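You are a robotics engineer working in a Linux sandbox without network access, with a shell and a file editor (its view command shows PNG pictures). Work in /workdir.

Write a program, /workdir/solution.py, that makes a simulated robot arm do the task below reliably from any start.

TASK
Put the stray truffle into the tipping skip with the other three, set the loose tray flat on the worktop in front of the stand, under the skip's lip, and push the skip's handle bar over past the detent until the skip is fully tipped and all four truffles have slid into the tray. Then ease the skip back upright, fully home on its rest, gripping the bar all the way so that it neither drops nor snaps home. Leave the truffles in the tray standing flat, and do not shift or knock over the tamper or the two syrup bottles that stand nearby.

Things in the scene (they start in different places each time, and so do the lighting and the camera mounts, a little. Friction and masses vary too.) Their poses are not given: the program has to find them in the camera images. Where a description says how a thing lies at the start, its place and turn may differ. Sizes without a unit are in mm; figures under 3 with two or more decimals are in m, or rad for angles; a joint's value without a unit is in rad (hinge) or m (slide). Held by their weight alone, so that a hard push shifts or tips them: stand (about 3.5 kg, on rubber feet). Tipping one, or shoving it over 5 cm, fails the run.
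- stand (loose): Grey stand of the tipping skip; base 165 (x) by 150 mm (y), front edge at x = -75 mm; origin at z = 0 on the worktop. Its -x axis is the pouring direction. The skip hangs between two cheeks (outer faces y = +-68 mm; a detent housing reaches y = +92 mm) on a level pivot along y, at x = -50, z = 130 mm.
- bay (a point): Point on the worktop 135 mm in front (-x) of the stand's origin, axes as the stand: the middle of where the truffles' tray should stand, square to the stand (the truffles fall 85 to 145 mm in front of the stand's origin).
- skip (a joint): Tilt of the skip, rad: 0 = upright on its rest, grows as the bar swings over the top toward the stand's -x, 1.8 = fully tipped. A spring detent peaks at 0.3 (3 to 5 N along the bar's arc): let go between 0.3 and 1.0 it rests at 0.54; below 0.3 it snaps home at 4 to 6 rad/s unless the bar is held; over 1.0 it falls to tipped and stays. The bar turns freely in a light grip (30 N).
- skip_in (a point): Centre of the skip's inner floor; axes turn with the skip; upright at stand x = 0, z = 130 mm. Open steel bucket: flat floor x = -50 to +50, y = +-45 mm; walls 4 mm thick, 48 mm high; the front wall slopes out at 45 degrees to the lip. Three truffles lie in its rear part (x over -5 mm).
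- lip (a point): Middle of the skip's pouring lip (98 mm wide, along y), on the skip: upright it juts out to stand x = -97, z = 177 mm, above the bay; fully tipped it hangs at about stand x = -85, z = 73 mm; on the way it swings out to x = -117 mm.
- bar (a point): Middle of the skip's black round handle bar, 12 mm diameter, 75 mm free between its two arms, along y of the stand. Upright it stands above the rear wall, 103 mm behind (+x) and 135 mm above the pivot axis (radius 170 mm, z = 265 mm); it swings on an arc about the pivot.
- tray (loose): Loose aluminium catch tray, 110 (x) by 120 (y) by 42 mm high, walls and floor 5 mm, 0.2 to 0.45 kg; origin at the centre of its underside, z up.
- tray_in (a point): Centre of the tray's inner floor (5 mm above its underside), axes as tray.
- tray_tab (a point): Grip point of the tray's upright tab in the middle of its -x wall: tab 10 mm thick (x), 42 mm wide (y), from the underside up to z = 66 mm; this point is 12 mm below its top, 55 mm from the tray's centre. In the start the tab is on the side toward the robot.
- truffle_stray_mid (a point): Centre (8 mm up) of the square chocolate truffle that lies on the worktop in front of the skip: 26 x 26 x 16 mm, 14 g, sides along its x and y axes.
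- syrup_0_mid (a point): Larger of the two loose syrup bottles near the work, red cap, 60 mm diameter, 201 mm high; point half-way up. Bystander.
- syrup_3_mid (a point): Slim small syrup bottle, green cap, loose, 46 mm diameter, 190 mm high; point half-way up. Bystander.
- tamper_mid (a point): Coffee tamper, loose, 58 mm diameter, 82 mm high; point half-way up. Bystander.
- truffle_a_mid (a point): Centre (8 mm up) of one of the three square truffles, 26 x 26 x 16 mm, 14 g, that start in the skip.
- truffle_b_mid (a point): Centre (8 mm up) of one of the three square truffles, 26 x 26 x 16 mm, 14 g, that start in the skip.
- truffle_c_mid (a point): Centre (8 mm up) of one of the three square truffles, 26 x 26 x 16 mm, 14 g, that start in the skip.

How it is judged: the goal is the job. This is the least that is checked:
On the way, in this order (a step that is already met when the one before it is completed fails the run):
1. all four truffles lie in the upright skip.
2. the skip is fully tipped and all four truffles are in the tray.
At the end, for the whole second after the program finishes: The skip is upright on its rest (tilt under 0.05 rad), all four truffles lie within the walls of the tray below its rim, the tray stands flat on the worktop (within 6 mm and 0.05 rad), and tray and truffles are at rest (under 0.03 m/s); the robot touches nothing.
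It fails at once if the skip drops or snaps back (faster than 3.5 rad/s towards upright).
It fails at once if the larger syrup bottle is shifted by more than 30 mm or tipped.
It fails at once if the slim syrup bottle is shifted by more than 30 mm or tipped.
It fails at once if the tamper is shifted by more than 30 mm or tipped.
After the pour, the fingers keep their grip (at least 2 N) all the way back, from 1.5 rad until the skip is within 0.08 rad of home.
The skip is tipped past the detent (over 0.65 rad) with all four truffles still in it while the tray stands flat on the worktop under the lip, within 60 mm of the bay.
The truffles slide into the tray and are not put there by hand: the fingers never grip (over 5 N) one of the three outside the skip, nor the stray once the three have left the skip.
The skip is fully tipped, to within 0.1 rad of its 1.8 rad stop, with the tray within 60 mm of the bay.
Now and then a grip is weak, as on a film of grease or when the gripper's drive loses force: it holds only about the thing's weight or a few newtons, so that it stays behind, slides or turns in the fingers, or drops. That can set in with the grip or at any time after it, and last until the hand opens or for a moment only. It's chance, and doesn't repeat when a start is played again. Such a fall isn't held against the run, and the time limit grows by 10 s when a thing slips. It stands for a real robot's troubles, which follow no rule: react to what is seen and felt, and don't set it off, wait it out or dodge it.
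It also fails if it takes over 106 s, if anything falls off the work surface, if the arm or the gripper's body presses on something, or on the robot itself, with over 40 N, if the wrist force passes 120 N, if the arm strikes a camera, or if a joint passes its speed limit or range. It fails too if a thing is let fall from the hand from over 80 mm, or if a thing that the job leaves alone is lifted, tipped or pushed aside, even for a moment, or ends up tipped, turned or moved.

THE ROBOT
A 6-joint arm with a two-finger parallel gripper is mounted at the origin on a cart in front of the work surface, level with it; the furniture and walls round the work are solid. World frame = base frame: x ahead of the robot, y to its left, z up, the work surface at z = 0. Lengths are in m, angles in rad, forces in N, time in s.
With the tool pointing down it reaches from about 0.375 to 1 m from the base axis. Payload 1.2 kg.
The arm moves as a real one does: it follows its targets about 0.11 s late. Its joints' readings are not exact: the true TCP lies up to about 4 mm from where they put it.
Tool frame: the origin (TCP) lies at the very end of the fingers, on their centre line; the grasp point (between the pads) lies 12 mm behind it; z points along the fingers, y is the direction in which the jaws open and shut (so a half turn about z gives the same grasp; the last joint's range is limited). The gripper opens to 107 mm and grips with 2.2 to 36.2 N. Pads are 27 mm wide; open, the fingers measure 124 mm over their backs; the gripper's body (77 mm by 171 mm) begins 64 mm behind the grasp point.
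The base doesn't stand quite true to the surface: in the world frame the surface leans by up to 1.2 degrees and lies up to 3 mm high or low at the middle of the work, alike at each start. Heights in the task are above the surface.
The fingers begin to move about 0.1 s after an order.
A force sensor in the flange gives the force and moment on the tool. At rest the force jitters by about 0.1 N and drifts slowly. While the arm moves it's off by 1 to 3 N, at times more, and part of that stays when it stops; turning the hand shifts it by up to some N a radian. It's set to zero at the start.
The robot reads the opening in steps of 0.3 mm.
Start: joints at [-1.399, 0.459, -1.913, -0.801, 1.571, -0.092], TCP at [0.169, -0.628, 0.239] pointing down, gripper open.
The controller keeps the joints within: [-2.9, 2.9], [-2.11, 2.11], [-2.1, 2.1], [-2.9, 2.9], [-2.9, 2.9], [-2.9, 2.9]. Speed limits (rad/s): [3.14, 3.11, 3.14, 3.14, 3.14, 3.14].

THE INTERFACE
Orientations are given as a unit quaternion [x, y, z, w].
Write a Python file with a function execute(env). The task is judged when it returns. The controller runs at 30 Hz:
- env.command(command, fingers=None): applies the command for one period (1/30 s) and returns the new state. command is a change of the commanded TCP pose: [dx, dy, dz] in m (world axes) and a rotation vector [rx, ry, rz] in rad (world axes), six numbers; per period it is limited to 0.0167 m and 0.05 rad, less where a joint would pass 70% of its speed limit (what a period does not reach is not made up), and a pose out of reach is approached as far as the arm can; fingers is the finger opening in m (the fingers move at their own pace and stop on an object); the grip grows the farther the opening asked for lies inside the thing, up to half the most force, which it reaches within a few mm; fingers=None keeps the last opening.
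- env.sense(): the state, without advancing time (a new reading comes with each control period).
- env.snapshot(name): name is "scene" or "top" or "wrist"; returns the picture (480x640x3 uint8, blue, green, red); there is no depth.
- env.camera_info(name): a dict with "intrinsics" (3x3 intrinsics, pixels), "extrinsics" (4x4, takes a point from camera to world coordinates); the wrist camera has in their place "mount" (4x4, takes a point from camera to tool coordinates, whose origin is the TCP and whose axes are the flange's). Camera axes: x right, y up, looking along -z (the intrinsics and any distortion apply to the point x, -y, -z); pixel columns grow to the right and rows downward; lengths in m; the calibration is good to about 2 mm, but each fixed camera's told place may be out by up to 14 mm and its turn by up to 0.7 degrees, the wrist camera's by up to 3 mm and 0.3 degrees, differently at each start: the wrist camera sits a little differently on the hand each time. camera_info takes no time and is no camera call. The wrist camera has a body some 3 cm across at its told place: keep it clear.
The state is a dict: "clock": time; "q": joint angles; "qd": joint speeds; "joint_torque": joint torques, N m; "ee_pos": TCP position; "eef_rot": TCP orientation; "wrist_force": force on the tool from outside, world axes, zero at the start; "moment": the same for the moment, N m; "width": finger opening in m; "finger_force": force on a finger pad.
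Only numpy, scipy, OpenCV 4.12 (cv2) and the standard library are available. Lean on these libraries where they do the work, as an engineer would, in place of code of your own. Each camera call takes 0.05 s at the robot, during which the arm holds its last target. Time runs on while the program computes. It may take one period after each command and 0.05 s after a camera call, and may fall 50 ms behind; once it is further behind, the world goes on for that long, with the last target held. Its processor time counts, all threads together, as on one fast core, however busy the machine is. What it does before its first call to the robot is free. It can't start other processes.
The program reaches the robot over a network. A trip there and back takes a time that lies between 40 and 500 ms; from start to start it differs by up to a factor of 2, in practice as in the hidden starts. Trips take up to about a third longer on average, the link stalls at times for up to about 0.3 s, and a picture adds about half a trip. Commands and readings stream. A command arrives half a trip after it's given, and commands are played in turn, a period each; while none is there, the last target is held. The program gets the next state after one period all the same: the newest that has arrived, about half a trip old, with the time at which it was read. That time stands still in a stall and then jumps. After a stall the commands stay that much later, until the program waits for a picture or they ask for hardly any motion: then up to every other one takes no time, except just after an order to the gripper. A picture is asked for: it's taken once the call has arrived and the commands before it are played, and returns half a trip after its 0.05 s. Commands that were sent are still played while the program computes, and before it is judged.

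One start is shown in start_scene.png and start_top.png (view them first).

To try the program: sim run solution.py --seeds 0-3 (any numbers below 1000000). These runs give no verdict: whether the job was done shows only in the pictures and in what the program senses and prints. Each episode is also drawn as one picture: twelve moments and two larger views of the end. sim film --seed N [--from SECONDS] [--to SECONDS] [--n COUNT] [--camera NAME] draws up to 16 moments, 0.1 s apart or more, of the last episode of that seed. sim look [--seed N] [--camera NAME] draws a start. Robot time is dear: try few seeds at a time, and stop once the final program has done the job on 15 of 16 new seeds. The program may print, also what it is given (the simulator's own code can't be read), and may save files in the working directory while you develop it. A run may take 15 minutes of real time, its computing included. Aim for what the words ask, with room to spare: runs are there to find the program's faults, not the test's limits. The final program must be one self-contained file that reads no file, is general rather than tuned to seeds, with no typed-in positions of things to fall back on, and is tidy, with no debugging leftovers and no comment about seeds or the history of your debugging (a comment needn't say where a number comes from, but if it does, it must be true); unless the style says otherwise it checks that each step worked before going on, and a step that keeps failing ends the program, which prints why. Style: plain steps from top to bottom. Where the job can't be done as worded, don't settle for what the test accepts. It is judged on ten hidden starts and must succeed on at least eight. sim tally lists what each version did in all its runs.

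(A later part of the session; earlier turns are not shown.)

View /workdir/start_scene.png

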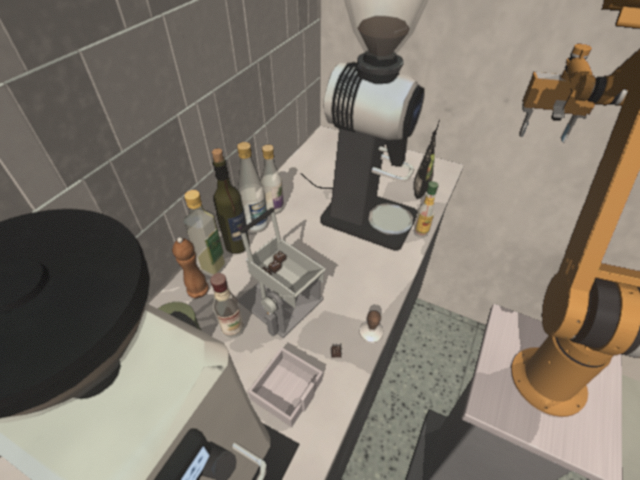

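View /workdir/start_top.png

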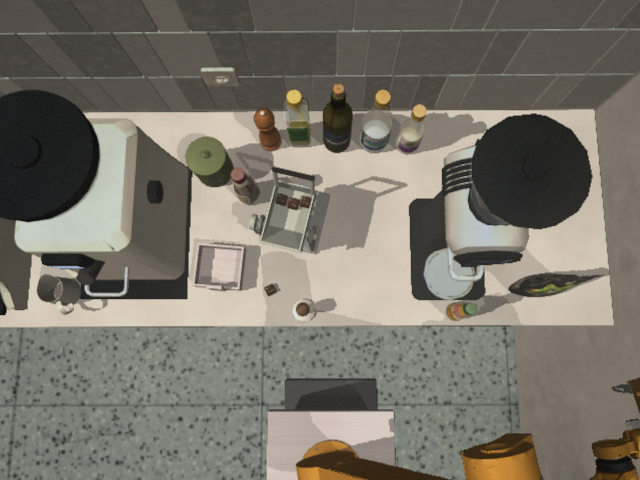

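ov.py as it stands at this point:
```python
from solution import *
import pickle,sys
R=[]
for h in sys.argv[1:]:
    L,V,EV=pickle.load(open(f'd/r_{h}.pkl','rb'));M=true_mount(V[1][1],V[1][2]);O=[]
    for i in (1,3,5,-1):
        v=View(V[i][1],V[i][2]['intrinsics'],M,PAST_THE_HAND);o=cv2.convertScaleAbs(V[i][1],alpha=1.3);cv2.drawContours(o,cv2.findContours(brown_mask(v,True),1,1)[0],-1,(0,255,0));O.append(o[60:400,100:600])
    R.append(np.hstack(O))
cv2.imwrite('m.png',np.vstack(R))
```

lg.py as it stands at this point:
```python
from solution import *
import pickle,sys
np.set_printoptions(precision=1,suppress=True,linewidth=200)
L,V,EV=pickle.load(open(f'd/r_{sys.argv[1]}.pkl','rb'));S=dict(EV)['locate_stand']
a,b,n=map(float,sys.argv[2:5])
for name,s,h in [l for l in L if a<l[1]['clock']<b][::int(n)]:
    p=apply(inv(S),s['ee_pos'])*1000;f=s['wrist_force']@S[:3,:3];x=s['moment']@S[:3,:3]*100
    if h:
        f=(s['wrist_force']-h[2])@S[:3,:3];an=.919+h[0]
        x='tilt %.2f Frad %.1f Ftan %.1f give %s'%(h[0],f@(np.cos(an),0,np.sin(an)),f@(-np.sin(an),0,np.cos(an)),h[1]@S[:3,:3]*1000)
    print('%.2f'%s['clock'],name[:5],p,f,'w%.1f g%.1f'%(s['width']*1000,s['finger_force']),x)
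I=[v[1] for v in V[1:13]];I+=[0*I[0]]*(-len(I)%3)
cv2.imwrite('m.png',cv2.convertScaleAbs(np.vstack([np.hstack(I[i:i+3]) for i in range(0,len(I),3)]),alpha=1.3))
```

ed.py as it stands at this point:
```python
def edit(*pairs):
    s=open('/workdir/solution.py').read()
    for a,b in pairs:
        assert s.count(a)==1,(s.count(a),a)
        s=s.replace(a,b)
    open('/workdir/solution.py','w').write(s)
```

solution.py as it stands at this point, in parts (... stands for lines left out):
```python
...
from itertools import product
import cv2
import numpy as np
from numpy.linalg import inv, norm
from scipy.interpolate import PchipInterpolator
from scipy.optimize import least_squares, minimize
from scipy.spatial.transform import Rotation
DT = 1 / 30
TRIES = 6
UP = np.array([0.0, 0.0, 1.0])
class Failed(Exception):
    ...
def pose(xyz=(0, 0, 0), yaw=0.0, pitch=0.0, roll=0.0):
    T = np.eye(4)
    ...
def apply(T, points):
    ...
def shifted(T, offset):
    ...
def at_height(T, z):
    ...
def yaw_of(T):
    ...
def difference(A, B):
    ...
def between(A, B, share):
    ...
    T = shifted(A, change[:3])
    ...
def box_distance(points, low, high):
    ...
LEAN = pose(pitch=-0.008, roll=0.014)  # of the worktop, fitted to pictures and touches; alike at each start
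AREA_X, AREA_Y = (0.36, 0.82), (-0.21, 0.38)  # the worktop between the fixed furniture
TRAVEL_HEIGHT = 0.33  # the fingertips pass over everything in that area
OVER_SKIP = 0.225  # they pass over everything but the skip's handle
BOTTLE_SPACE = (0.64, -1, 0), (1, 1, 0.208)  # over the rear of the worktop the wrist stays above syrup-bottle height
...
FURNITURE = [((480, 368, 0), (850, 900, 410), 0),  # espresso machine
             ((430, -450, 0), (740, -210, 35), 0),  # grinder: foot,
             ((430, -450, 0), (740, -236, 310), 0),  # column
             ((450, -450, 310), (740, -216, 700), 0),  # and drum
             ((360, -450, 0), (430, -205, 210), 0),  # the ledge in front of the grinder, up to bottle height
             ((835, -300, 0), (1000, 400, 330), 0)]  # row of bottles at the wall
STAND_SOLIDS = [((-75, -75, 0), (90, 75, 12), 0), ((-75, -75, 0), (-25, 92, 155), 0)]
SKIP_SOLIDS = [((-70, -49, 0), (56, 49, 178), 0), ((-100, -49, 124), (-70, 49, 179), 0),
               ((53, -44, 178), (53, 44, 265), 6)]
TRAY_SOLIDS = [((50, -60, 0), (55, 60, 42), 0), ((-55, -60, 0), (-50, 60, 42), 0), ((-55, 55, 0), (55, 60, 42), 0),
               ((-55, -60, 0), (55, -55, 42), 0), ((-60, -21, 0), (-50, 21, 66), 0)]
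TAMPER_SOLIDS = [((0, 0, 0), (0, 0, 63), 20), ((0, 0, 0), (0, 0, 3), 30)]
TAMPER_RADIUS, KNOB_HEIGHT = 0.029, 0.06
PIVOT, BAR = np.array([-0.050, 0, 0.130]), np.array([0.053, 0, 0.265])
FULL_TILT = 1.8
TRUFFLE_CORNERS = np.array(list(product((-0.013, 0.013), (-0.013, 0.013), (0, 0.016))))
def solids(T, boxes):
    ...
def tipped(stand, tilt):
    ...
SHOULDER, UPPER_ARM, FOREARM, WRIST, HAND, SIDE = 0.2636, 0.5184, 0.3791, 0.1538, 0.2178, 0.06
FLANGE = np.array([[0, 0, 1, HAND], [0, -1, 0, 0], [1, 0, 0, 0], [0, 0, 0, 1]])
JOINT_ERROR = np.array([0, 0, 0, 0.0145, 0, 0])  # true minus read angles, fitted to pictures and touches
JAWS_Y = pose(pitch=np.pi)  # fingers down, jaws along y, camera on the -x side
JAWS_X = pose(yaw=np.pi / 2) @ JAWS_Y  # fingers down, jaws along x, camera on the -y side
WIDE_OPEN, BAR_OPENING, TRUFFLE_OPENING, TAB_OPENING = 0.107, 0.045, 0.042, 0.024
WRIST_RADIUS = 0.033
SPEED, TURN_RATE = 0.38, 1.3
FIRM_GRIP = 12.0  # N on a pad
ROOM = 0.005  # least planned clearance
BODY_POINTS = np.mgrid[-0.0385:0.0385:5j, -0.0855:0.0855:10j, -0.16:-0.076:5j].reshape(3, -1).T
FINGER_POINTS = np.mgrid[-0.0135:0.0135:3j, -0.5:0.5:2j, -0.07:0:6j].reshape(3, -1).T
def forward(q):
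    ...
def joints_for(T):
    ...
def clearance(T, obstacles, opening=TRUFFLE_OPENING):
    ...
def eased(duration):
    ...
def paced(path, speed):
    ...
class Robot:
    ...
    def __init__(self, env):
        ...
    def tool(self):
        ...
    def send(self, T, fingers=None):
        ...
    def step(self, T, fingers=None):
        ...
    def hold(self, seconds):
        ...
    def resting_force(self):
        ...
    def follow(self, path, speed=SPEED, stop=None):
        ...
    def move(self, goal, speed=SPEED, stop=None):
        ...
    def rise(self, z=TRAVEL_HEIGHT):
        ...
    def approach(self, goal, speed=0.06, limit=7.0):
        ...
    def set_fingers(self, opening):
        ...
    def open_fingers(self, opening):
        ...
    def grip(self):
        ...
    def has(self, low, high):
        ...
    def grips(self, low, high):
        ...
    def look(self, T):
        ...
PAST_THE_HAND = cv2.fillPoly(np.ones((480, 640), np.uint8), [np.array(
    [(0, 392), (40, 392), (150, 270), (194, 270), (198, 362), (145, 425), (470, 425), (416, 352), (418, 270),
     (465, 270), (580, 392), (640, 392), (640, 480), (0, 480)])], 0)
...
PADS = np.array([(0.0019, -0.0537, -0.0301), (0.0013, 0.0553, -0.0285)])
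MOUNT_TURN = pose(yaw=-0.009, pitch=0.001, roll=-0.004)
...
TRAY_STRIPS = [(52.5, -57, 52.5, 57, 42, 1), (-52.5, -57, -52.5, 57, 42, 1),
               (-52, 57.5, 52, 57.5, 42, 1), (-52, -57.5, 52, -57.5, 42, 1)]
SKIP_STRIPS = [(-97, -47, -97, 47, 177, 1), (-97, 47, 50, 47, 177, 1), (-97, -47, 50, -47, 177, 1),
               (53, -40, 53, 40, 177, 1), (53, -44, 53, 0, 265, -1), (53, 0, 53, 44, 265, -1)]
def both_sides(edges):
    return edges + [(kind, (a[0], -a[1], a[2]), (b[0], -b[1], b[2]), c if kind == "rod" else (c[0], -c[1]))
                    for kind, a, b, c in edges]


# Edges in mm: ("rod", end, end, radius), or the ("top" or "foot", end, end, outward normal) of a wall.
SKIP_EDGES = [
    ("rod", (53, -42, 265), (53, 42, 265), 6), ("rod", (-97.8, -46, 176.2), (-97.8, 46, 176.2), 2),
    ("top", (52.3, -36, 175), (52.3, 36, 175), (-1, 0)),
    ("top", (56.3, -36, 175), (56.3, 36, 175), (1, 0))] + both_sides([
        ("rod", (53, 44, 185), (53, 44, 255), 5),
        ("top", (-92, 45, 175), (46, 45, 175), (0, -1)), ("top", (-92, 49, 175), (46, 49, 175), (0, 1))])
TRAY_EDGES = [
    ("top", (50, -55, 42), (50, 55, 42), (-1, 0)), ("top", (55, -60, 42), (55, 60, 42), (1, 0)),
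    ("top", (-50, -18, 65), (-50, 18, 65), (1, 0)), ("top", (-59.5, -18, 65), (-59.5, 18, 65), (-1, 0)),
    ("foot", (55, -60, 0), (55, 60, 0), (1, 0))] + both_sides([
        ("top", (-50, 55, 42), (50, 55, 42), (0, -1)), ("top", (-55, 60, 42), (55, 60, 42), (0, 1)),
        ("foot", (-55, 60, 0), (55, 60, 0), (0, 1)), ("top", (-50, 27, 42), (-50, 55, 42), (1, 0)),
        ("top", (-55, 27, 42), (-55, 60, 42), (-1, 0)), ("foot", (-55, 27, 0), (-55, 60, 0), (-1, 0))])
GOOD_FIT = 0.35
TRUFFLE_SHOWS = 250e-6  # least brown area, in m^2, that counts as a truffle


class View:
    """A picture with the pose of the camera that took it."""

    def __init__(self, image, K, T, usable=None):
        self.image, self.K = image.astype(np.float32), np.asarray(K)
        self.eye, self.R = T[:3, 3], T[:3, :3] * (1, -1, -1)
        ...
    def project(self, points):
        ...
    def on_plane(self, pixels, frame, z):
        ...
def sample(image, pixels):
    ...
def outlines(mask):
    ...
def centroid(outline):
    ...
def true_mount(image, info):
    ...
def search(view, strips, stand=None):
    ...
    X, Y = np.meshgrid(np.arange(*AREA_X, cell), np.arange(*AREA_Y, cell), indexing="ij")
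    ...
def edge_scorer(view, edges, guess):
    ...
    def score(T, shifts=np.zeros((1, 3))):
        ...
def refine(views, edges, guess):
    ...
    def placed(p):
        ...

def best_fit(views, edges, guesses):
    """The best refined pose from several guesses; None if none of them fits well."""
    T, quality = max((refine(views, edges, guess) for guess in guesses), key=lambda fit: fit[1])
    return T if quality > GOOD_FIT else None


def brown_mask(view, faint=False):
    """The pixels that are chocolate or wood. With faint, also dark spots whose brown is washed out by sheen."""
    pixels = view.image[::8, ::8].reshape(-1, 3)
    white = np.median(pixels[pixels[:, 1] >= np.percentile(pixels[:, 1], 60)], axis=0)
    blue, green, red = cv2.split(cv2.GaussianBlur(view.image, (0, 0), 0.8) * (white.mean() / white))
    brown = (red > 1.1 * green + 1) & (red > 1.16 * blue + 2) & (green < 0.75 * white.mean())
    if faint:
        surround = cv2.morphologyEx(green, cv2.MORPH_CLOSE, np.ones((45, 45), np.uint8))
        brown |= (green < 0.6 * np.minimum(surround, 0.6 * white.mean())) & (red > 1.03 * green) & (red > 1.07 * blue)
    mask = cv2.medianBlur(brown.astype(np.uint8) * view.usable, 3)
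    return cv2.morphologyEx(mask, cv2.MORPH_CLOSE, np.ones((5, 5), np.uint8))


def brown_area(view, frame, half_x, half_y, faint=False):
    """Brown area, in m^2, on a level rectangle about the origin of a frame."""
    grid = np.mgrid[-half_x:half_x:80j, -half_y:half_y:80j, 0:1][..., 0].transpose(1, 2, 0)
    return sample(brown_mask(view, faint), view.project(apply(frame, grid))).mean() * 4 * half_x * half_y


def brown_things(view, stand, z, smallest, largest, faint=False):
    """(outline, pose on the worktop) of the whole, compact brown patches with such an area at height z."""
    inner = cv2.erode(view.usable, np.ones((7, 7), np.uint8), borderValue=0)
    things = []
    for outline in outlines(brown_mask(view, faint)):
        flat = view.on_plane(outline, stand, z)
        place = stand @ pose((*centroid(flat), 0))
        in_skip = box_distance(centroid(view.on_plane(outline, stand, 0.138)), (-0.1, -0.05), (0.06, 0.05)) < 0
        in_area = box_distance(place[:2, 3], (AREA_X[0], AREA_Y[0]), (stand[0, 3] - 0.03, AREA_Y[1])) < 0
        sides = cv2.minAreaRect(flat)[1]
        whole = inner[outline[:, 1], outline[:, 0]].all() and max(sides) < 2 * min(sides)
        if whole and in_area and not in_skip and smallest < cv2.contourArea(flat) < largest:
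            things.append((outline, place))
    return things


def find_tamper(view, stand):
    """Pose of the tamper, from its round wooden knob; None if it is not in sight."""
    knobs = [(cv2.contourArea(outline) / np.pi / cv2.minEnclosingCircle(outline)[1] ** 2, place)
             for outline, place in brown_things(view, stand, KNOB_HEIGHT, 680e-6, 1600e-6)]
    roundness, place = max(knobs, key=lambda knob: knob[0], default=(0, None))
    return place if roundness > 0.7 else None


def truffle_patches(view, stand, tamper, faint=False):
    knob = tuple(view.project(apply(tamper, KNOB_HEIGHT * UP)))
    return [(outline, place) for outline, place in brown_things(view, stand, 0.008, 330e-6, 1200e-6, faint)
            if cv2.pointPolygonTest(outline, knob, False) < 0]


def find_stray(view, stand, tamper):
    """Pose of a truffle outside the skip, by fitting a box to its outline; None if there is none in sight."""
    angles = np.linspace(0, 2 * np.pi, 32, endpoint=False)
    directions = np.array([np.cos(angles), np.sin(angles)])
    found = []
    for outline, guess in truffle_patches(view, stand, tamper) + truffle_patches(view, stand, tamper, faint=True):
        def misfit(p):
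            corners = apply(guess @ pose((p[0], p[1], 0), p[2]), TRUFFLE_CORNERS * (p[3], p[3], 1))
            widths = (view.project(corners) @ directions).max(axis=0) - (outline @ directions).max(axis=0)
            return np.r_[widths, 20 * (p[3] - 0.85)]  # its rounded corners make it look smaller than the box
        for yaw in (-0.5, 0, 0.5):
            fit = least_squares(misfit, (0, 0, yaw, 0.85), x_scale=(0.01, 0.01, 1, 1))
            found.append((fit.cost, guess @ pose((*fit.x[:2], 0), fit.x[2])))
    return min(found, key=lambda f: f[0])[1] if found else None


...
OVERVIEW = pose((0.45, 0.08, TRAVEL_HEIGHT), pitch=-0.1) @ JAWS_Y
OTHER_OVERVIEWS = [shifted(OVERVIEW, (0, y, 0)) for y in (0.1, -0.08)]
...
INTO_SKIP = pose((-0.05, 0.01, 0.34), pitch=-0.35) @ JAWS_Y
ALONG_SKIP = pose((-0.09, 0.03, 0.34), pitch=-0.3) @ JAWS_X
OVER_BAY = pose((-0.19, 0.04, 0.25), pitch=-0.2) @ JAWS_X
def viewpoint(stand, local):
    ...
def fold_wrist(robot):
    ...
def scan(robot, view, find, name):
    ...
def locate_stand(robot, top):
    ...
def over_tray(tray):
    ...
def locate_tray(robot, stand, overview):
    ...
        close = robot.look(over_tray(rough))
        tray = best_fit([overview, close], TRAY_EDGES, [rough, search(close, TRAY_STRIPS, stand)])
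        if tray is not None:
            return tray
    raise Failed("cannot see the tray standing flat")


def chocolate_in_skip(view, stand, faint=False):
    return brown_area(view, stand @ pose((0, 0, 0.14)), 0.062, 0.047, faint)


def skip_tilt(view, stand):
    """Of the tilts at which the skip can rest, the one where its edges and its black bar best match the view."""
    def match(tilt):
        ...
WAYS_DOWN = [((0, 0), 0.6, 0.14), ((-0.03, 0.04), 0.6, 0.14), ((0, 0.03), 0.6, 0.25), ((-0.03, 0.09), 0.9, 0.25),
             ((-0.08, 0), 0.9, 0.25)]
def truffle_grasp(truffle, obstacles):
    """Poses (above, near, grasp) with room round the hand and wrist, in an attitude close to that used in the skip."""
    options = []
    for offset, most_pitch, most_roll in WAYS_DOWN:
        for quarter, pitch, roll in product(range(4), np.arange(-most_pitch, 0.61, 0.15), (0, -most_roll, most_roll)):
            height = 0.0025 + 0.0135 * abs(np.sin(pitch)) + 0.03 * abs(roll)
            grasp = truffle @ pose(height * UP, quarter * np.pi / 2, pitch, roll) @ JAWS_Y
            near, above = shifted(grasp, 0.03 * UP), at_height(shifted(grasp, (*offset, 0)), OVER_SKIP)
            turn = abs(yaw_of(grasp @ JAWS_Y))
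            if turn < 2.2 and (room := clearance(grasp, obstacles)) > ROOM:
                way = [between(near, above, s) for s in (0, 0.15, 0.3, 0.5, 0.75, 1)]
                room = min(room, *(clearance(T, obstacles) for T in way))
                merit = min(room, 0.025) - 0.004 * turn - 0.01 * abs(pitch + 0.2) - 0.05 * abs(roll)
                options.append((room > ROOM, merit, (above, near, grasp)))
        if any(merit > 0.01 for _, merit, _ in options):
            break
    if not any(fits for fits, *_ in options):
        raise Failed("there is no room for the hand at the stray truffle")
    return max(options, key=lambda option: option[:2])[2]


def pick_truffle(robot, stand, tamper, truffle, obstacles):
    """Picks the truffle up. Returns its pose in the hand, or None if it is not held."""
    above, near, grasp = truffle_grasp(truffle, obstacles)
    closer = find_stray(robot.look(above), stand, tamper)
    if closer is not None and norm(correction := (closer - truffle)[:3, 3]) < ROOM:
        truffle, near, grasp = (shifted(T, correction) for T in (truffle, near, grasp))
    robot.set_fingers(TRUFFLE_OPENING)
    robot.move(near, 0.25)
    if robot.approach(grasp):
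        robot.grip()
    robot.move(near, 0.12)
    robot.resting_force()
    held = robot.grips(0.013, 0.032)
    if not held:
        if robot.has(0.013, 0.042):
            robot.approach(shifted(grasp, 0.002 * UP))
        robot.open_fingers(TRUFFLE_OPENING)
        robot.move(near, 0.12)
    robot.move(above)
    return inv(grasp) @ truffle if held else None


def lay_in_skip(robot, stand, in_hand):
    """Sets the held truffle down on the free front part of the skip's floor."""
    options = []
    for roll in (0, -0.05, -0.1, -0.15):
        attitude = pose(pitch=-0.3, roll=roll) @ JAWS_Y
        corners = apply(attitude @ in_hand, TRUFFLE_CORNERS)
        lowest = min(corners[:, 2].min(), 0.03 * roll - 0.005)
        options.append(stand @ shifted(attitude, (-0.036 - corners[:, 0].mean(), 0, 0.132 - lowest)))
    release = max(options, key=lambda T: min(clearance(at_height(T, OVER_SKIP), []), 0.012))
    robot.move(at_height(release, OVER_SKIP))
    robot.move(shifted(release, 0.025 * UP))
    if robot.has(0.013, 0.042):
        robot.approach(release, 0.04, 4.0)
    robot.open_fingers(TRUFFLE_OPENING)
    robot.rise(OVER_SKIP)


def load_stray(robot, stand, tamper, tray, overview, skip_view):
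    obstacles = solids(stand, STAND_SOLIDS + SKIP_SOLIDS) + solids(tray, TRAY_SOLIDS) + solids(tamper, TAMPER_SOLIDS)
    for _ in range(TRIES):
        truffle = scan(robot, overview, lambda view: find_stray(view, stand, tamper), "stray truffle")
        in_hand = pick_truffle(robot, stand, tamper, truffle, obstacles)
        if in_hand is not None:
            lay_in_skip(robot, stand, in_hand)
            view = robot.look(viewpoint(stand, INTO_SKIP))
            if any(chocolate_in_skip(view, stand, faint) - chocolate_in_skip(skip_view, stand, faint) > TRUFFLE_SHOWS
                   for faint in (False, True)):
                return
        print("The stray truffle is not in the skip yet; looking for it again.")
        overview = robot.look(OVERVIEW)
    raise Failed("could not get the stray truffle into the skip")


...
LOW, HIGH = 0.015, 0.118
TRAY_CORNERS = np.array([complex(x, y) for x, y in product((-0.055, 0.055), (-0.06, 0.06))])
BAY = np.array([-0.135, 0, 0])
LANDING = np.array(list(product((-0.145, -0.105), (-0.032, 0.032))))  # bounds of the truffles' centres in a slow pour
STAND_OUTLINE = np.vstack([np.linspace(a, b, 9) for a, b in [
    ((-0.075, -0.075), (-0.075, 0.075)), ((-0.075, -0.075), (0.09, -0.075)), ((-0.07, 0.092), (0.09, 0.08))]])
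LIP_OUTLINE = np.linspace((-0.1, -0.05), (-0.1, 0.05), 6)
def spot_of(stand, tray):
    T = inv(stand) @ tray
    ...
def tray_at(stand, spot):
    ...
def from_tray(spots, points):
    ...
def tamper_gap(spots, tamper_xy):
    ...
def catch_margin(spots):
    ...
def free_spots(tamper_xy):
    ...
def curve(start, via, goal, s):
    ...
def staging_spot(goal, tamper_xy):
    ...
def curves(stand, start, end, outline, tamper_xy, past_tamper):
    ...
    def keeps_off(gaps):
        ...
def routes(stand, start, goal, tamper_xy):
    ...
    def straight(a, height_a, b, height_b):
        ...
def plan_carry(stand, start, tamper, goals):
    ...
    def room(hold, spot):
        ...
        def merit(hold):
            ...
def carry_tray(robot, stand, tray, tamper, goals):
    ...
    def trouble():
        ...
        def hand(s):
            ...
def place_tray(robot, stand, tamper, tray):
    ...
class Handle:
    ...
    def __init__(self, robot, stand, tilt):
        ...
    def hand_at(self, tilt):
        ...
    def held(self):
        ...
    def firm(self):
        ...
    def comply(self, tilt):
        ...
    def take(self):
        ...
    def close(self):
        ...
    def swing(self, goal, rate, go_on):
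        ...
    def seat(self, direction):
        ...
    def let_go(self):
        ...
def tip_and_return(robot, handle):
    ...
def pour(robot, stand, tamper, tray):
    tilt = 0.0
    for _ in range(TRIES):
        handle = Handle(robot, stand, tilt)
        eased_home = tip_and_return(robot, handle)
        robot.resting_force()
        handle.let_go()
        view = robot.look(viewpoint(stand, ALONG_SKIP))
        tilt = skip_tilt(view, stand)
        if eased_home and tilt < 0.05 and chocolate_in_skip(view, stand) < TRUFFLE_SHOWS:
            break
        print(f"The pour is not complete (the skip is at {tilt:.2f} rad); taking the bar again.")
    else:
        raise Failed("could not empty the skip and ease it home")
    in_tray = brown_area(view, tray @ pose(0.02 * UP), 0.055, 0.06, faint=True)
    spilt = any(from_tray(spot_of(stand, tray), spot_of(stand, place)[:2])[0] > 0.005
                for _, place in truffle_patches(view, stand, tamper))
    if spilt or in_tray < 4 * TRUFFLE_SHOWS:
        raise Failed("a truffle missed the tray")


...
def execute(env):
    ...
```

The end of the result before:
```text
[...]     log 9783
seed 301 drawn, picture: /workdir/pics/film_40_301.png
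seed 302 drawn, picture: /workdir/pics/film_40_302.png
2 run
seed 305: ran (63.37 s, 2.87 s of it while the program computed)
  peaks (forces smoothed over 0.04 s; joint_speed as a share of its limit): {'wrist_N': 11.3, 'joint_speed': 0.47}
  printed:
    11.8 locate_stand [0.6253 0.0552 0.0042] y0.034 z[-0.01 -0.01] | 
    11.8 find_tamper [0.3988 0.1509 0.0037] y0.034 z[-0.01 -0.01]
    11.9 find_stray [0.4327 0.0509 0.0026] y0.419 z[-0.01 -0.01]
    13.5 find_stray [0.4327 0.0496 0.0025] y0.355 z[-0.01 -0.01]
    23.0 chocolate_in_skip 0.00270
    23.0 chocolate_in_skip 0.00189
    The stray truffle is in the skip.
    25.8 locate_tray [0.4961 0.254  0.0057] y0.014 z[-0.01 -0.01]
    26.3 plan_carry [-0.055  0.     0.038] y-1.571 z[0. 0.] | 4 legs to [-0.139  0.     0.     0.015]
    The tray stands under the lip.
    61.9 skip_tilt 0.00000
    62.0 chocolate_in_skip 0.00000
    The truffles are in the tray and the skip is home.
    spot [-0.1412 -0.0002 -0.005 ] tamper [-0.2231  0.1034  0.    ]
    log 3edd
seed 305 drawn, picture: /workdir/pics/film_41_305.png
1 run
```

```bash
cd /workdir; python3 ov.py f373 3edd; python3 lg.py 9783 16 19 6; python3 lg.py 3edd 15.6 18.6 6; python3 - <<'E'
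from solution import *
import pickle
np.set_printoptions(precision=1,suppress=True,linewidth=250)
L,V,EV=pickle.load(open('d/r_f373.pkl','rb'));S=dict(EV)['locate_stand'];M=true_mount(V[1][1],V[1][2])
for i,p in((1,(.429,-.0106,.018)),(5,(.429,-.0106,.018)),(6,apply(S,(-.036,0,.146)))):
    v=View(V[i][1],V[i][2]['intrinsics'],forward(V[i][3]['q']+JOINT_ERROR)@M);x,y=v.project(p).astype(int);im=v.image
    p=im[::8,::8].reshape(-1,3);w=np.median(p[p[:,1]>=np.percentile(p[:,1],60)],axis=0)
    print(w);print((cv2.GaussianBlur(im,(0,0),.8)*w.mean()/w)[y,x-21:x+22:3].T)
E
```

View /workdir/m.png

View /workdir/pics/part_0_305.png

```text
16.05 appro [-187.9   30.8   29.5] [-0.3 -0.9  0.2] w42.0 g0.0 [-18.4  22.4  -0.5]
16.25 appro [-188.3   30.7   18.1] [-0.6 -1.1  0.5] w42.0 g0.0 [-17.3  21.8   2. ]
16.44 grip [-188.7   30.7   11.2] [-0.9 -1.3 -0.7] w42.0 g0.0 [-17.6  22.8   1.1]
16.64 grip [-188.5   30.6   10.9] [-0.7 -1.8  1. ] w25.7 g0.5 [-16.8   6.3  -3.3]
16.85 grip [-188.5   30.7   10.9] [-1.4 -1.   1. ] w21.1 g17.4 [-8.4 17.1  3.4]
17.05  [-188.4   30.6   10.9] [-1.1 -1.4  0.5] w21.1 g17.2 [-13.3  19.3   1.9]
17.24  [-188.2   30.6   12.5] [-1.  -1.3 -0.6] w21.1 g17.1 [-20.1  23.4   0.2]
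17.45  [-187.8   30.8   29.9] [-0.9 -1.4 -1.6] w21.1 g17.1 [-17.9  20.4   1.6]
17.65  [-187.3   30.8   41.6] [-0.8 -1.3 -0.7] w21.1 g17.1 [-17.5  21.8   1.6]
17.84  [-187.8   30.9   41.3] [-0.6 -1.  -0.7] w21.1 g17.1 [-18.2  23.6   0.6]
18.05  [-188.2   31.    41.1] [-0.7 -0.8 -0.8] w21.1 g17.1 [-19.6  23.    0.4]
18.24  [-189.3   31.6   64.8] [-0.9  0.1 -1.6] w21.1 g17.1 [-22.1  25.6   1.7]
18.45  [-186.4   32.1  137.7] [-1.4 -3.2 -0. ] w21.1 g17.1 [-16.   21.5   0.5]
18.65  [-184.9   33.1  203.9] [ 0.1 -1.3  0.7] w21.1 g17.1 [-15.1  18.5   0.2]
18.84  [-184.9   33.5  221.4] [-0.5 -1.2  0.1] w21.1 g17.1 [-16.6  24.5   0.8]
15.72 appro [-189.8    0.5   20.6] [-1.5  1.1 -0.3] w42.0 g0.0 [-16.2  18.5   2.9]
15.93 grip [-189.1    0.3   17.7] [-1.3  1.1  0.1] w42.0 g0.0 [-13.1  16.6   2.3]
16.12 grip [-190.1    0.4    9.3] [-1.8  1.9  0.6] w42.0 g0.0 [-12.6  18.8   2.6]
16.32 grip [-189.9    0.4    8.4] [-1.5  2.   1.2] w22.8 g16.8 [-8.2 16.4  1.1]
16.52 grip [-189.7    0.3    8.4] [-1.5  1.7  0.7] w22.2 g17.4 [-12.7  19.4   1.4]
16.73  [-189.5    0.3    8.6] [-1.6  1.6  0.8] w22.2 g17.4 [-13.   20.    2.6]
16.91  [-189.3    0.3    9.3] [-1.9  1.3  0.2] w22.2 g17.4 [-14.4  18.5   3.9]
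17.12  [-189.     0.4   24.9] [-1.7  1.1 -0.7] w22.2 g17.4 [-16.   17.7   1.6]
17.32  [-188.2    0.5   39. ] [-1.8  1.4  0.1] w22.2 g17.4 [-15.2  17.3   4.5]
17.52  [-188.9    0.6   39.1] [-1.6  1.3 -0.6] w22.2 g17.4 [-14.8  18.6   3.3]
17.68  [-189.2    0.7   38.7] [-1.6  1.2 -0.5] w22.2 g17.4 [-15.5  17.4   2.2]
17.92  [-191.1    1.3   54.9] [-1.7  1.2 -2.9] w22.2 g17.4 [-20.4  22.8   1.9]
18.12  [-189.1    2.2  124. ] [-0.6  0.8 -1. ] w22.2 g17.4 [-16.   17.7   2.4]
18.32  [-187.8    3.6  194.4] [-1.8  1.  -0.4] w22.2 g17.4 [-13.3  15.9   3.2]
18.52  [-187.5    4.2  220.8] [-1.5  1.4 -0.9] w22.2 g17.4 [-17.   17.6   2.5]
[117. 132. 140.]
[[80.8 68.6 62.4 33.7 58.  52.4 43.  47.5 49.8 50.7 50.8 49.4 56.  80.6 81.4]
 [81.  69.4 62.9 35.4 60.7 55.  44.8 49.2 51.4 52.1 53.1 50.9 57.2 82.3 82.4]
 [80.5 69.1 62.7 39.2 63.5 58.4 48.1 52.5 53.6 54.  55.1 52.8 58.5 81.7 82.1]]
[122. 138. 145.]
[[70.8 71.3 52.6 49.4 49.5 49.1 48.8 50.5 52.2 52.1 41.9 52.5 81.2 81.  81.2]
 [71.  71.7 53.8 51.3 50.6 51.1 50.6 52.3 54.5 54.1 43.5 53.9 80.9 80.9 80.7]
 [71.9 72.8 55.8 54.1 53.7 54.1 53.3 55.7 58.  57.3 46.6 56.4 81.7 82.1 82.3]]
[145. 161. 169.]
[[153.8 147.  150.5  88.4  74.7  75.   77.1  73.6  71.7  71.   67.1  66.4  47.8 136.9  99.7]
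 [148.9 143.  145.2  87.6  74.4  74.9  76.4  74.1  72.2  72.9  69.2  68.5  48.5 133.4  96.7]
 [145.4 139.8 143.2  87.9  76.1  77.2  79.   76.6  75.9  76.8  73.9  73.4  52.7 131.8  94.8]]
```

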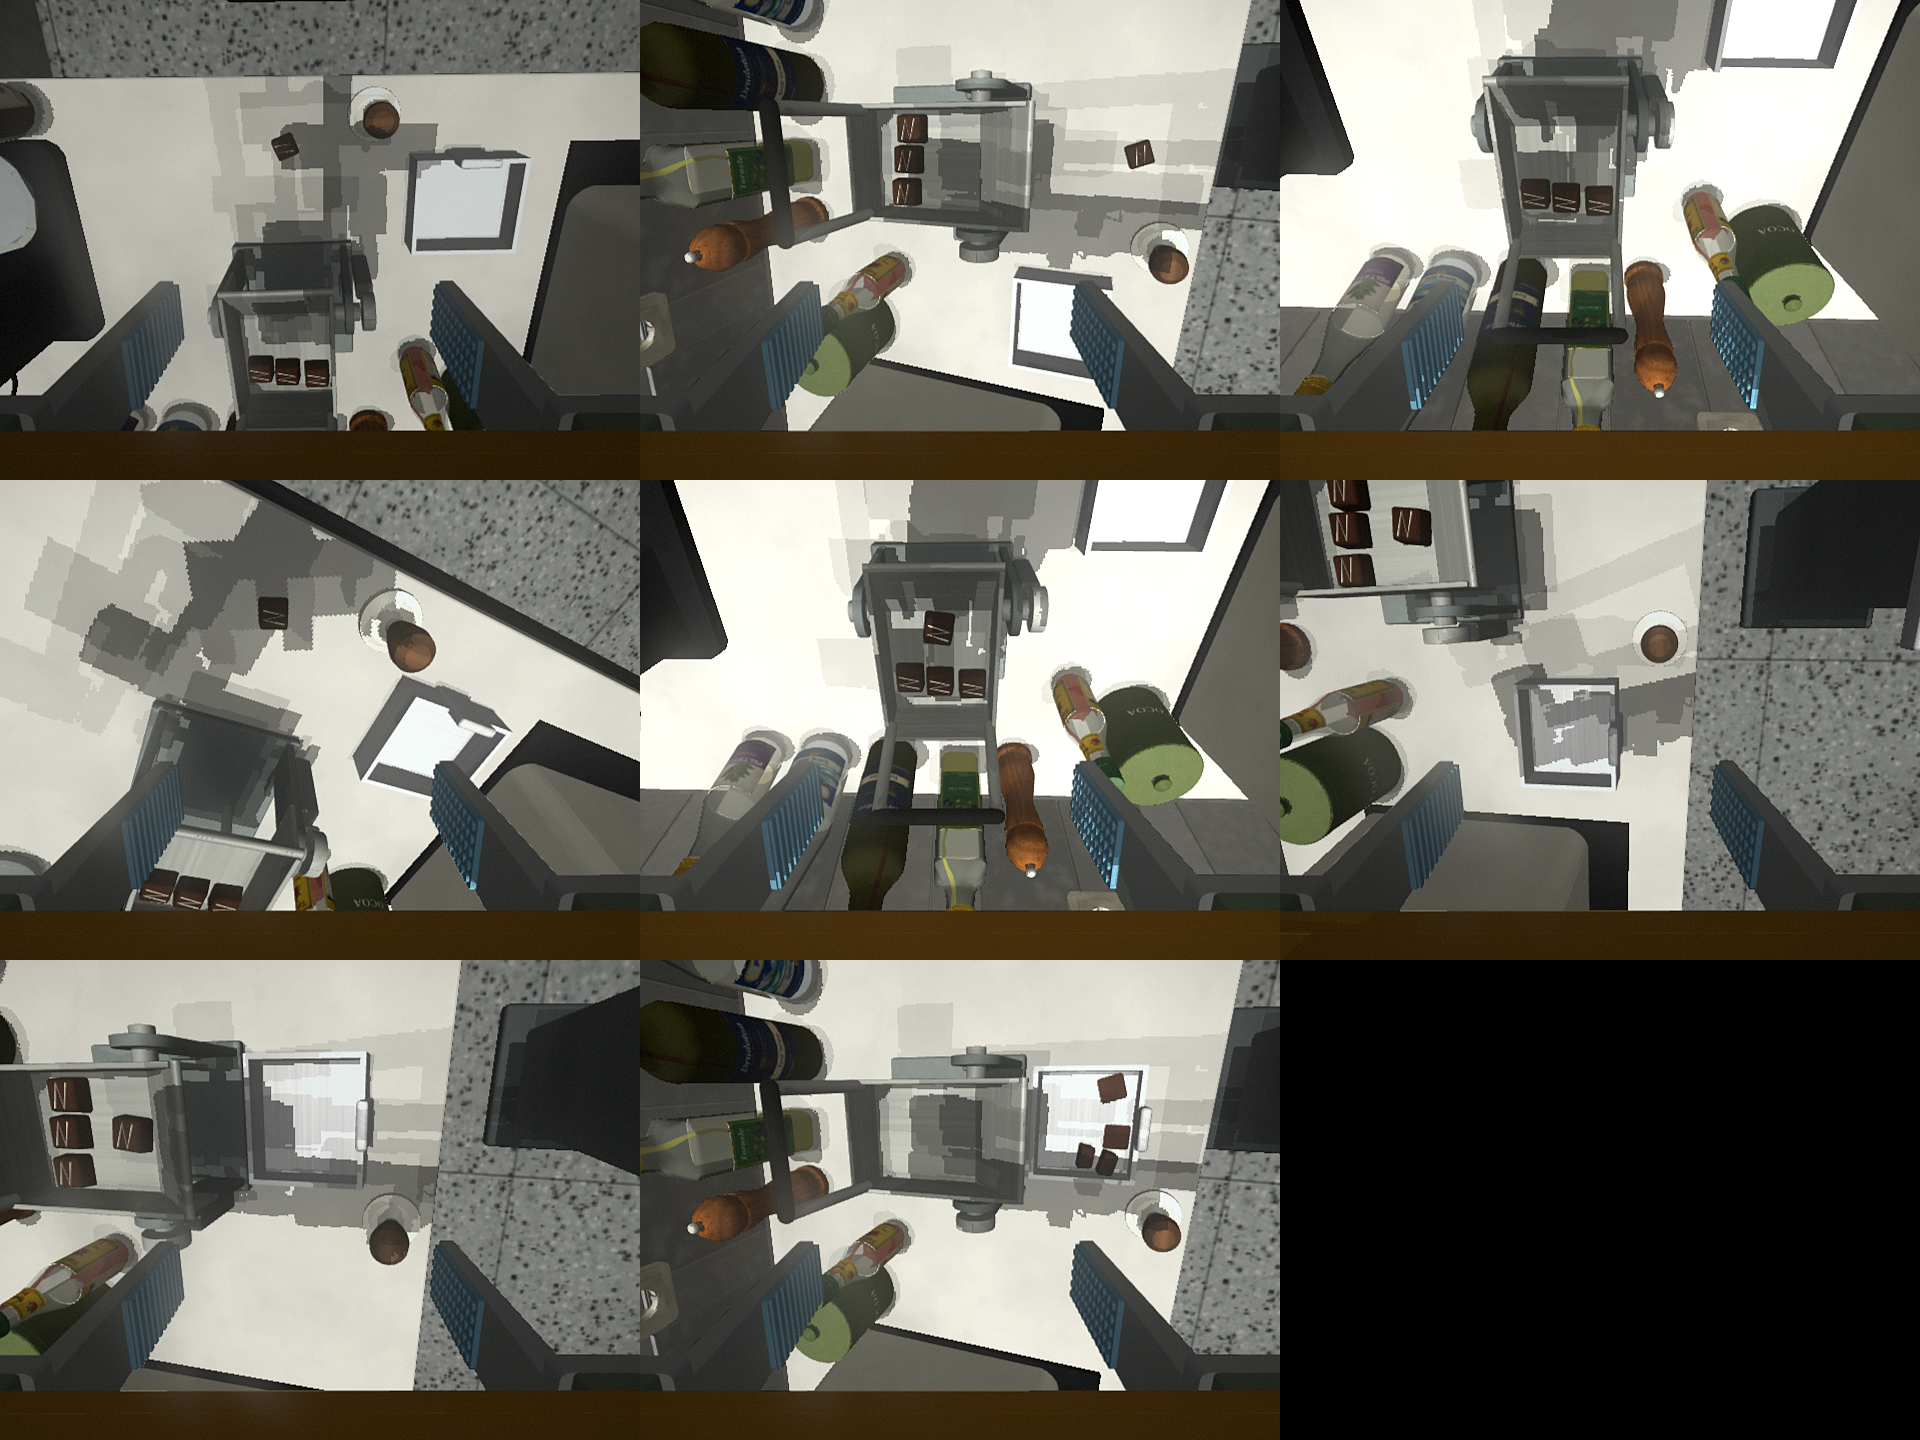

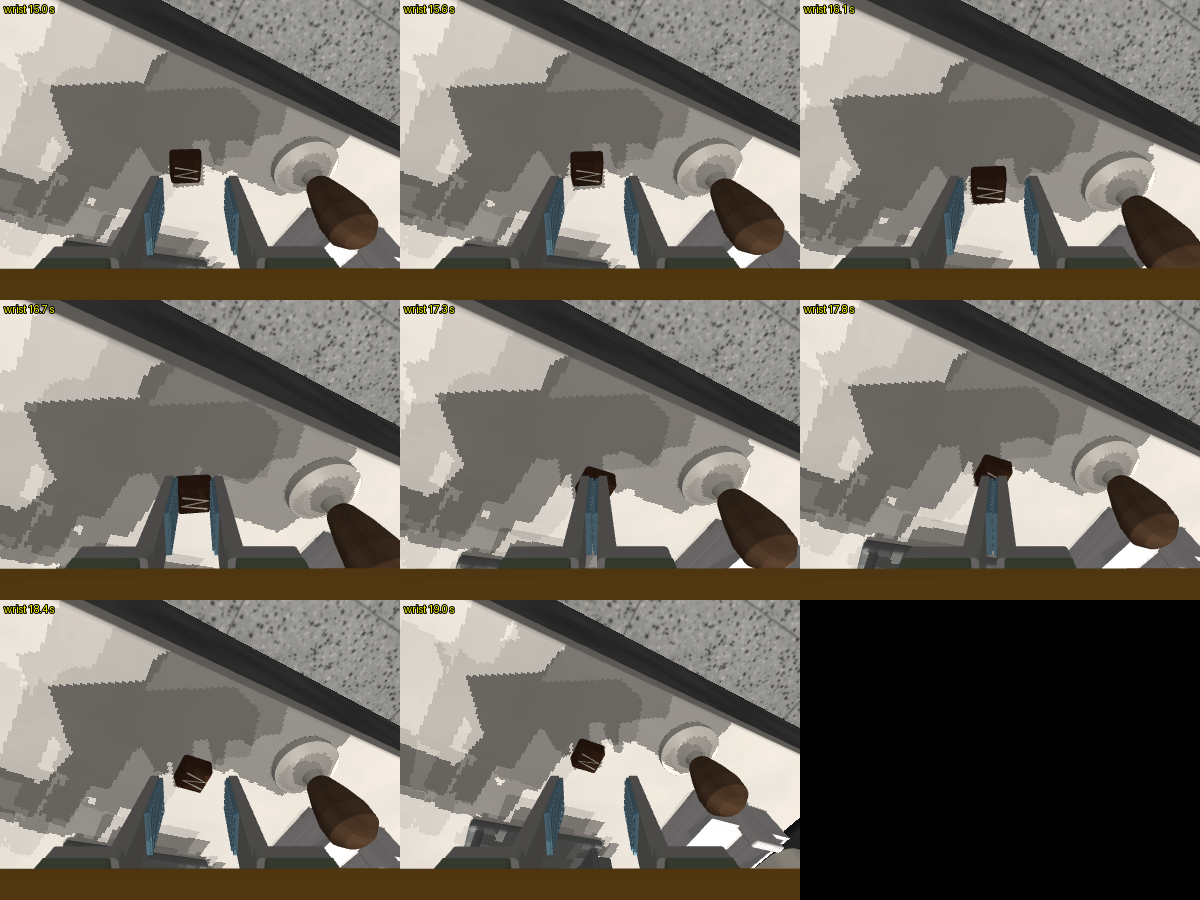

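```bash
cd /workdir; python3 - <<'E'
from ed import edit
edit(('''def brown_mask(view, faint=False):
    """The pixels that are chocolate or wood. With faint, also dark spots whose brown is washed out by sheen."""''','''def brown_mask(view, glare=None):
    """The pixels that are chocolate or wood, allowing for one of the degrees of GLARE."""'''),
('''    if faint:
        surround = cv2.morphologyEx(green, cv2.MORPH_CLOSE, np.ones((45, 45), np.uint8))
        brown |= (green < 0.6 * np.minimum(surround, 0.6 * white.mean())) & (red > 1.03 * green) & (red > 1.07 * blue)
''','''    if glare:
        darkness, tint = glare
        surround = cv2.morphologyEx(green, cv2.MORPH_CLOSE, np.ones((45, 45), np.uint8))
        dark_spot = green < darkness * np.minimum(surround, darkness * white.mean())
        brown |= dark_spot & (red > (1 + tint / 2) * green) & (red > (1 + tint) * blue)
'''),
("half_y, faint=False)","half_y, glare=None)"),("sample(brown_mask(view, faint)","sample(brown_mask(view, glare)"),
("largest, faint=False)","largest, glare=None)"),("outlines(brown_mask(view, faint))","outlines(brown_mask(view, glare))"),
("tamper, faint=False)","tamper, glare=None)"),("1200e-6, faint)","1200e-6, glare)"),
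("truffle_patches(view, stand, tamper) + truffle_patches(view, stand, tamper, faint=True):","(patch for glare in GLARE for patch in truffle_patches(view, stand, tamper, glare)):"),
("             for outline, place in brown_things(view, stand, KNOB_HEIGHT, 680e-6, 1600e-6)]","             for glare in GLARE for outline, place in brown_things(view, stand, KNOB_HEIGHT, 680e-6, 1600e-6, glare)]"),("roundness > 0.7 ","roundness > 0.8 "),
("stand, faint=False)","stand, glare=None)"),("0.047, faint)","0.047, glare)"),
("    in_tray = brown_area(view, tray @ pose(0.02 * UP), 0.055, 0.06, faint=True)","    in_tray = brown_area(view, tray @ pose(0.02 * UP), 0.055, 0.06, GLARE[-1])"),
("GOOD_FIT = 0.35\n","GOOD_FIT = 0.35\n# Glare on the lens turns brown into a dark spot with a slight tint: (brightness against its surround, red excess).\nGLARE = [None, (0.6, 0.07), (0.78, 0.035)]\n"),
('''            lay_in_skip(robot, stand, in_hand)
            view = robot.look(viewpoint(stand, INTO_SKIP))
            if any(chocolate_in_skip(view, stand, faint) - chocolate_in_skip(skip_view, stand, faint) > TRUFFLE_SHOWS
                   for faint in (False, True)):
                return
        print("The stray truffle is not in the skip yet; looking for it again.")
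        overview = robot.look(OVERVIEW)
''','''            view = robot.look(viewpoint(stand, INTO_SKIP))
            if any(chocolate_in_skip(view, stand, glare) - chocolate_in_skip(skip_view, stand, glare) > TRUFFLE_SHOWS
                   for glare in GLARE):
                return
        overview = robot.look(OVERVIEW)
        if laid and find_stray(overview, stand, tamper) is None:  # felt all the way in, and gone from the worktop
            return
        print("The stray truffle is not in the skip yet; picking it again.")
'''),
("        if in_hand is not None:\n","        laid = in_hand is not None and lay_in_skip(robot, stand, in_hand)\n        if in_hand is not None:\n"),
("of the skip's floor.\"\"\"","of the skip's floor. False if it was lost on the way.\"\"\""),
('''        robot.approach(release, 0.04, 4.0)
    robot.open_fingers(TRUFFLE_OPENING)
    robot.rise(OVER_SKIP)
''','''        robot.approach(release, 0.04, 4.0)
    arrived = robot.has(0.013, 0.042)
    robot.open_fingers(TRUFFLE_OPENING)
    robot.rise(OVER_SKIP)
    return arrived
'''),
("height = 0.0025 + 0.0135 * abs(np.sin(pitch)) + 0.03 * abs(roll)","height = 0.0015 + 0.012 * abs(np.sin(pitch)) + 0.018 * abs(roll)  # the fingertips just clear the worktop"),
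("min(room, 0.025) - 0.004 * turn - 0.01 * abs(pitch + 0.2) - 0.05 * abs(roll)","min(room, 0.016) - 0.002 * turn - 0.01 * abs(pitch + 0.15) - 0.1 * abs(roll)"),("merit > 0.01 for","merit > 0.003 for"),
('''    if robot.approach(grasp):
        robot.grip()
    robot.move(near, 0.12)''','''    robot.approach(grasp, 0.04)
    if robot.target[2, 3] < grasp[2, 3] + 0.005:
        robot.grip()
    robot.move(near, 0.12)'''),
)
E
cat > t6.py <<'E'
from solution import *
import pickle,glob,os
np.set_printoptions(precision=1,suppress=True,linewidth=250)
for f in sorted(glob.glob('d/r_*'),key=os.path.getmtime):
    L,V,EV=pickle.load(open(f,'rb'));S=dict(EV)['locate_stand'];M=true_mount(V[1][1],V[1][2]);out=[];ref=None
    i2=[i for i in range(4,len(V)) if norm(V[i][3]['q']-V[3][3]['q'])<.1][0]
    for a in (0,.25,.4):
        W={i:View(V[i][1]*(1-a)+a*V[i][1].mean((0,1))*1.2+(a>0)*np.random.randn(480,640,3),V[i][2]['intrinsics'],forward(V[i][3]['q']+JOINT_ERROR)@M,PAST_THE_HAND) for i in (1,2,3,i2)}
        P=find_tamper(W[1],S)
        if a==0: P0=P;ref=find_stray(W[2],S,P)
        r=find_stray(W[1],S,P0)
        out.append('P%s T%s d%s'%(P is not None and round(1e3*norm((P-P0)[:3,3]),1),r is not None and np.r_[(r-ref)[:2,3]*1e3,(np.degrees(yaw_of(r)-yaw_of(ref))+45)%90-45],[int(1e6*(chocolate_in_skip(W[i2],S,g)-chocolate_in_skip(W[3],S,g))) for g in GLARE]))
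    print(f[4:8],int(1e6*chocolate_in_skip(View(V[3][1],W[3].K,forward(V[3][3]['q']+JOINT_ERROR)@M,PAST_THE_HAND),S,GLARE[2])),' | '.join(out))
E
python3 t6.py; cat > t7.py <<'E'
from solution import *
import pickle
from multiprocessing import Pool
LAY=pickle.load(open('d/lay.pkl','rb'))
def f(k):
    S,T,P,R=LAY[k];ob=solids(S,STAND_SOLIDS+SKIP_SOLIDS)+solids(T,TRAY_SOLIDS)+solids(P,TAMPER_SOLIDS)
    try: g=truffle_grasp(R,ob)[2]
    except Failed: return k,'fail'
    l=inv(R)@g
    if abs(l[2,1])>.05 or clearance(g,ob)<.009 or abs(l[2,0])>.4: return k,'roll %.2f pitch %.2f room %.3f'%(l[2,1],l[2,0],clearance(g,ob))
print([x for x in Pool(4).map(f,LAY) if x])
E
OMP_NUM_THREADS=1 python3 t7.py
```

```text
1825 2427 P0.0 T[-3.6  1.5 -0. ] d[641, 723, 672] | P0.2 T[-3.3  1.7  0.8] d[641, 631, 693] | P0.4 T[-3.4  1.7 -0.2] d[453, 460, 655]
9f25 2516 P0.0 T[1.4 1.8 0.6] d[662, 726, 737] | P0.3 T[1.6 1.4 0.4] d[681, 675, 737] | P0.5 T[1.4 1.3 0.3] d[449, 477, 688]
09a1 2504 P0.0 T[-1.4  0.7  0.1] d[659, 808, 834] | P0.2 T[-1.3  0.8  0.2] d[577, 739, 795] | P0.0 T[-1.5  0.8 -0.1] d[-116, 309, 768]
9140 2267 P0.0 T[-0.  -0.2 -1.3] d[593, 610, 606] | P0.2 T[ 0.1 -0.2 -0.7] d[568, 611, 611] | P0.1 T[ 0.2 -0.1 -2.1] d[506, 542, 641]
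0dfe 3015 P0.0 T[-0.8  2.1 -0.5] d[750, 595, 741] | P0.2 T[-0.3  2.1 -0.2] d[531, 606, 699] | P0.6 T[ 0.2  2.2 -0. ] d[296, 296, 657]
9a96 2414 P0.0 T[0.8 2.9 0.3] d[737, 715, 772] | P0.1 T[ 0.2  2.5 -0.6] d[704, 697, 774] | P0.1 T[ 0.3  2.7 -0. ] d[519, 681, 723]
c590 2480 P0.0 T[ 0.8  0.8 -0.3] d[522, 637, 744] | P0.2 T[ 0.8  0.2 -0.1] d[488, 630, 693] | P0.3 T[ 1.9 -1.4  1.1] d[209, 209, 672]
d120 2506 P0.0 T[ 0.3  2.4 -1.6] d[688, 786, 752] | P0.1 T[0.6 2.3 3.7] d[630, 733, 748] | P0.3 T[ 0.6  2.2 -1.7] d[471, 679, 724]
e74c 2520 P0.0 T[0.2 3.2 0. ] d[601, 682, 713] | P0.1 T[0.5 3.5 0.4] d[71, 571, 688] | P0.0 T[ 0.   3.2 -1. ] d[147, 147, 684]
31cd 2349 P0.0 T[-2.4  1.7 -1.4] d[686, 690, 708] | P0.2 T[-2.5  1.4 -0.8] d[744, 788, 677] | P0.1 T[-2.6  1.4  3.7] d[315, 315, 755]
9580 2374 P0.0 T[-1.3  3.2  0.1] d[723, 693, 723] | P0.4 T[-1.1  2.9 -0.6] d[653, 692, 733] | P0.5 T[-0.9  2.8 -1.5] d[457, 693, 717]
0296 2280 P0.0 T[-2.5  2.1  0.6] d[577, 586, 719] | P0.3 T[-2.5  1.9  1.1] d[602, 580, 650] | P0.3 T[-2.   1.2  1.6] d[469, 590, 601]
c873 2396 P0.0 T[-1.   1.7  1.4] d[653, 723, 715] | P0.2 T[-1.1  1.8  0.1] d[442, 912, 708] | P0.1 T[-1.   2.   1.1] d[493, 493, 733]
af25 2373 P0.0 T[-0.3  2.4  2.9] d[661, 713, 744] | P0.0 T[-0.6  2.6  2.6] d[484, 726, 719] | P0.1 T[-0.3  2.2  3.5] d[-238, 196, 708]
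f373 2241 P0.0 T[-1.8  1.1  3.3] d[-30, -154, 384] | P0.5 T[-1.4  0.   4.3] d[1, 1, 0] | P0.5 T[ 0.8 -3.9 11.3] d[0, 0, -71]
[(4, 'roll -0.00 pitch -0.15 room 0.006'), (7, 'roll 0.14 pitch 0.00 room 0.013'), (10, 'roll -0.00 pitch -0.43 room 0.021'), (12, 'roll 0.24 pitch -0.15 room 0.012'), (13, 'roll 0.00 pitch -0.43 room 0.021'), (15, 'roll 0.14 pitch -0.15 room 0.016'), (18, 'roll -0.14 pitch -0.15 room 0.014'), (21, 'roll 0.13 pitch -0.30 room 0.017'), (22, 'roll 0.00 pitch -0.56 room 0.033'), (26, 'roll 0.00 pitch -0.43 room 0.016'), (28, 'roll 0.14 pitch -0.00 room 0.010'), (30, 'roll 0.00 pitch -0.56 room 0.016'), (31, 'roll -0.00 pitch -0.00 room 0.007'), (32, 'roll 0.14 pitch -0.15 room 0.011'), (35, 'roll -0.00 pitch -0.00 room 0.007'), (36, 'roll -0.00 pitch -0.15 room 0.008'), (39, 'roll -0.14 pitch -0.15 room 0.029'), (56, 'roll -0.00 pitch -0.00 room 0.007'), (60, 'roll -0.00 pitch -0.43 room 0.027'), (64, 'roll 0.14 pitch -0.15 room 0.019'), (65, 'roll 0.14 pitch -0.15 room 0.011'), (66, 'roll 0.14 pitch -0.15 room 0.018'), (67, 'roll 0.00 pitch -0.00 room 0.007'), (73, 'roll 0.20 pitch -0.56 room 0.017'), (83, 'roll -0.14 pitch -0.15 room 0.025'), (86, 'roll -0.14 pitch -0.15 room 0.009'), (87, 'roll -0.00 pitch -0.56 room 0.029'), (90, 'roll 0.00 pitch -0.43 room 0.018'), (98, 'roll -0.00 pitch -0.15 room 0.006')]
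Traceback (most recent call last):
  File "/workdir/t6.py", line 10, in <module>
    if a==0: P0=P;ref=find_stray(W[2],S,P)
                      ~~~~~~~~~~^^^^^^^^^^
  File "/workdir/solution.py", line 494, in find_stray
    for outline, guess in (patch for glare in GLARE for patch in truffle_patches(view, stand, tamper, glare)):
                          ^^^^^^^^^^^^^^^^^^^^^^^^^^^^^^^^^^^^^^^^^^^^^^^^^^^^^^^^^^^^^^^^^^^^^^^^^^^^^^^^^^^
  File "/workdir/solution.py", line 494, in <genexpr>
    for outline, guess in (patch for glare in GLARE for patch in truffle_patches(view, stand, tamper, glare)):
                                                                 ~~~~~~~~~~~~~~~^^^^^^^^^^^^^^^^^^^^^^^^^^^^
  File "/workdir/solution.py", line 484, in truffle_patches
    knob = tuple(view.project(apply(tamper, KNOB_HEIGHT * UP)))
                              ~~~~~^^^^^^^^^^^^^^^^^^^^^^^^^^
  File "/workdir/solution.py", line 31, in apply
    return np.asarray(points, float) @ T[:3, :3].T + T[:3, 3]
                                       ~^^^^^^^^
TypeError: 'NoneType' object is not subscriptable
```

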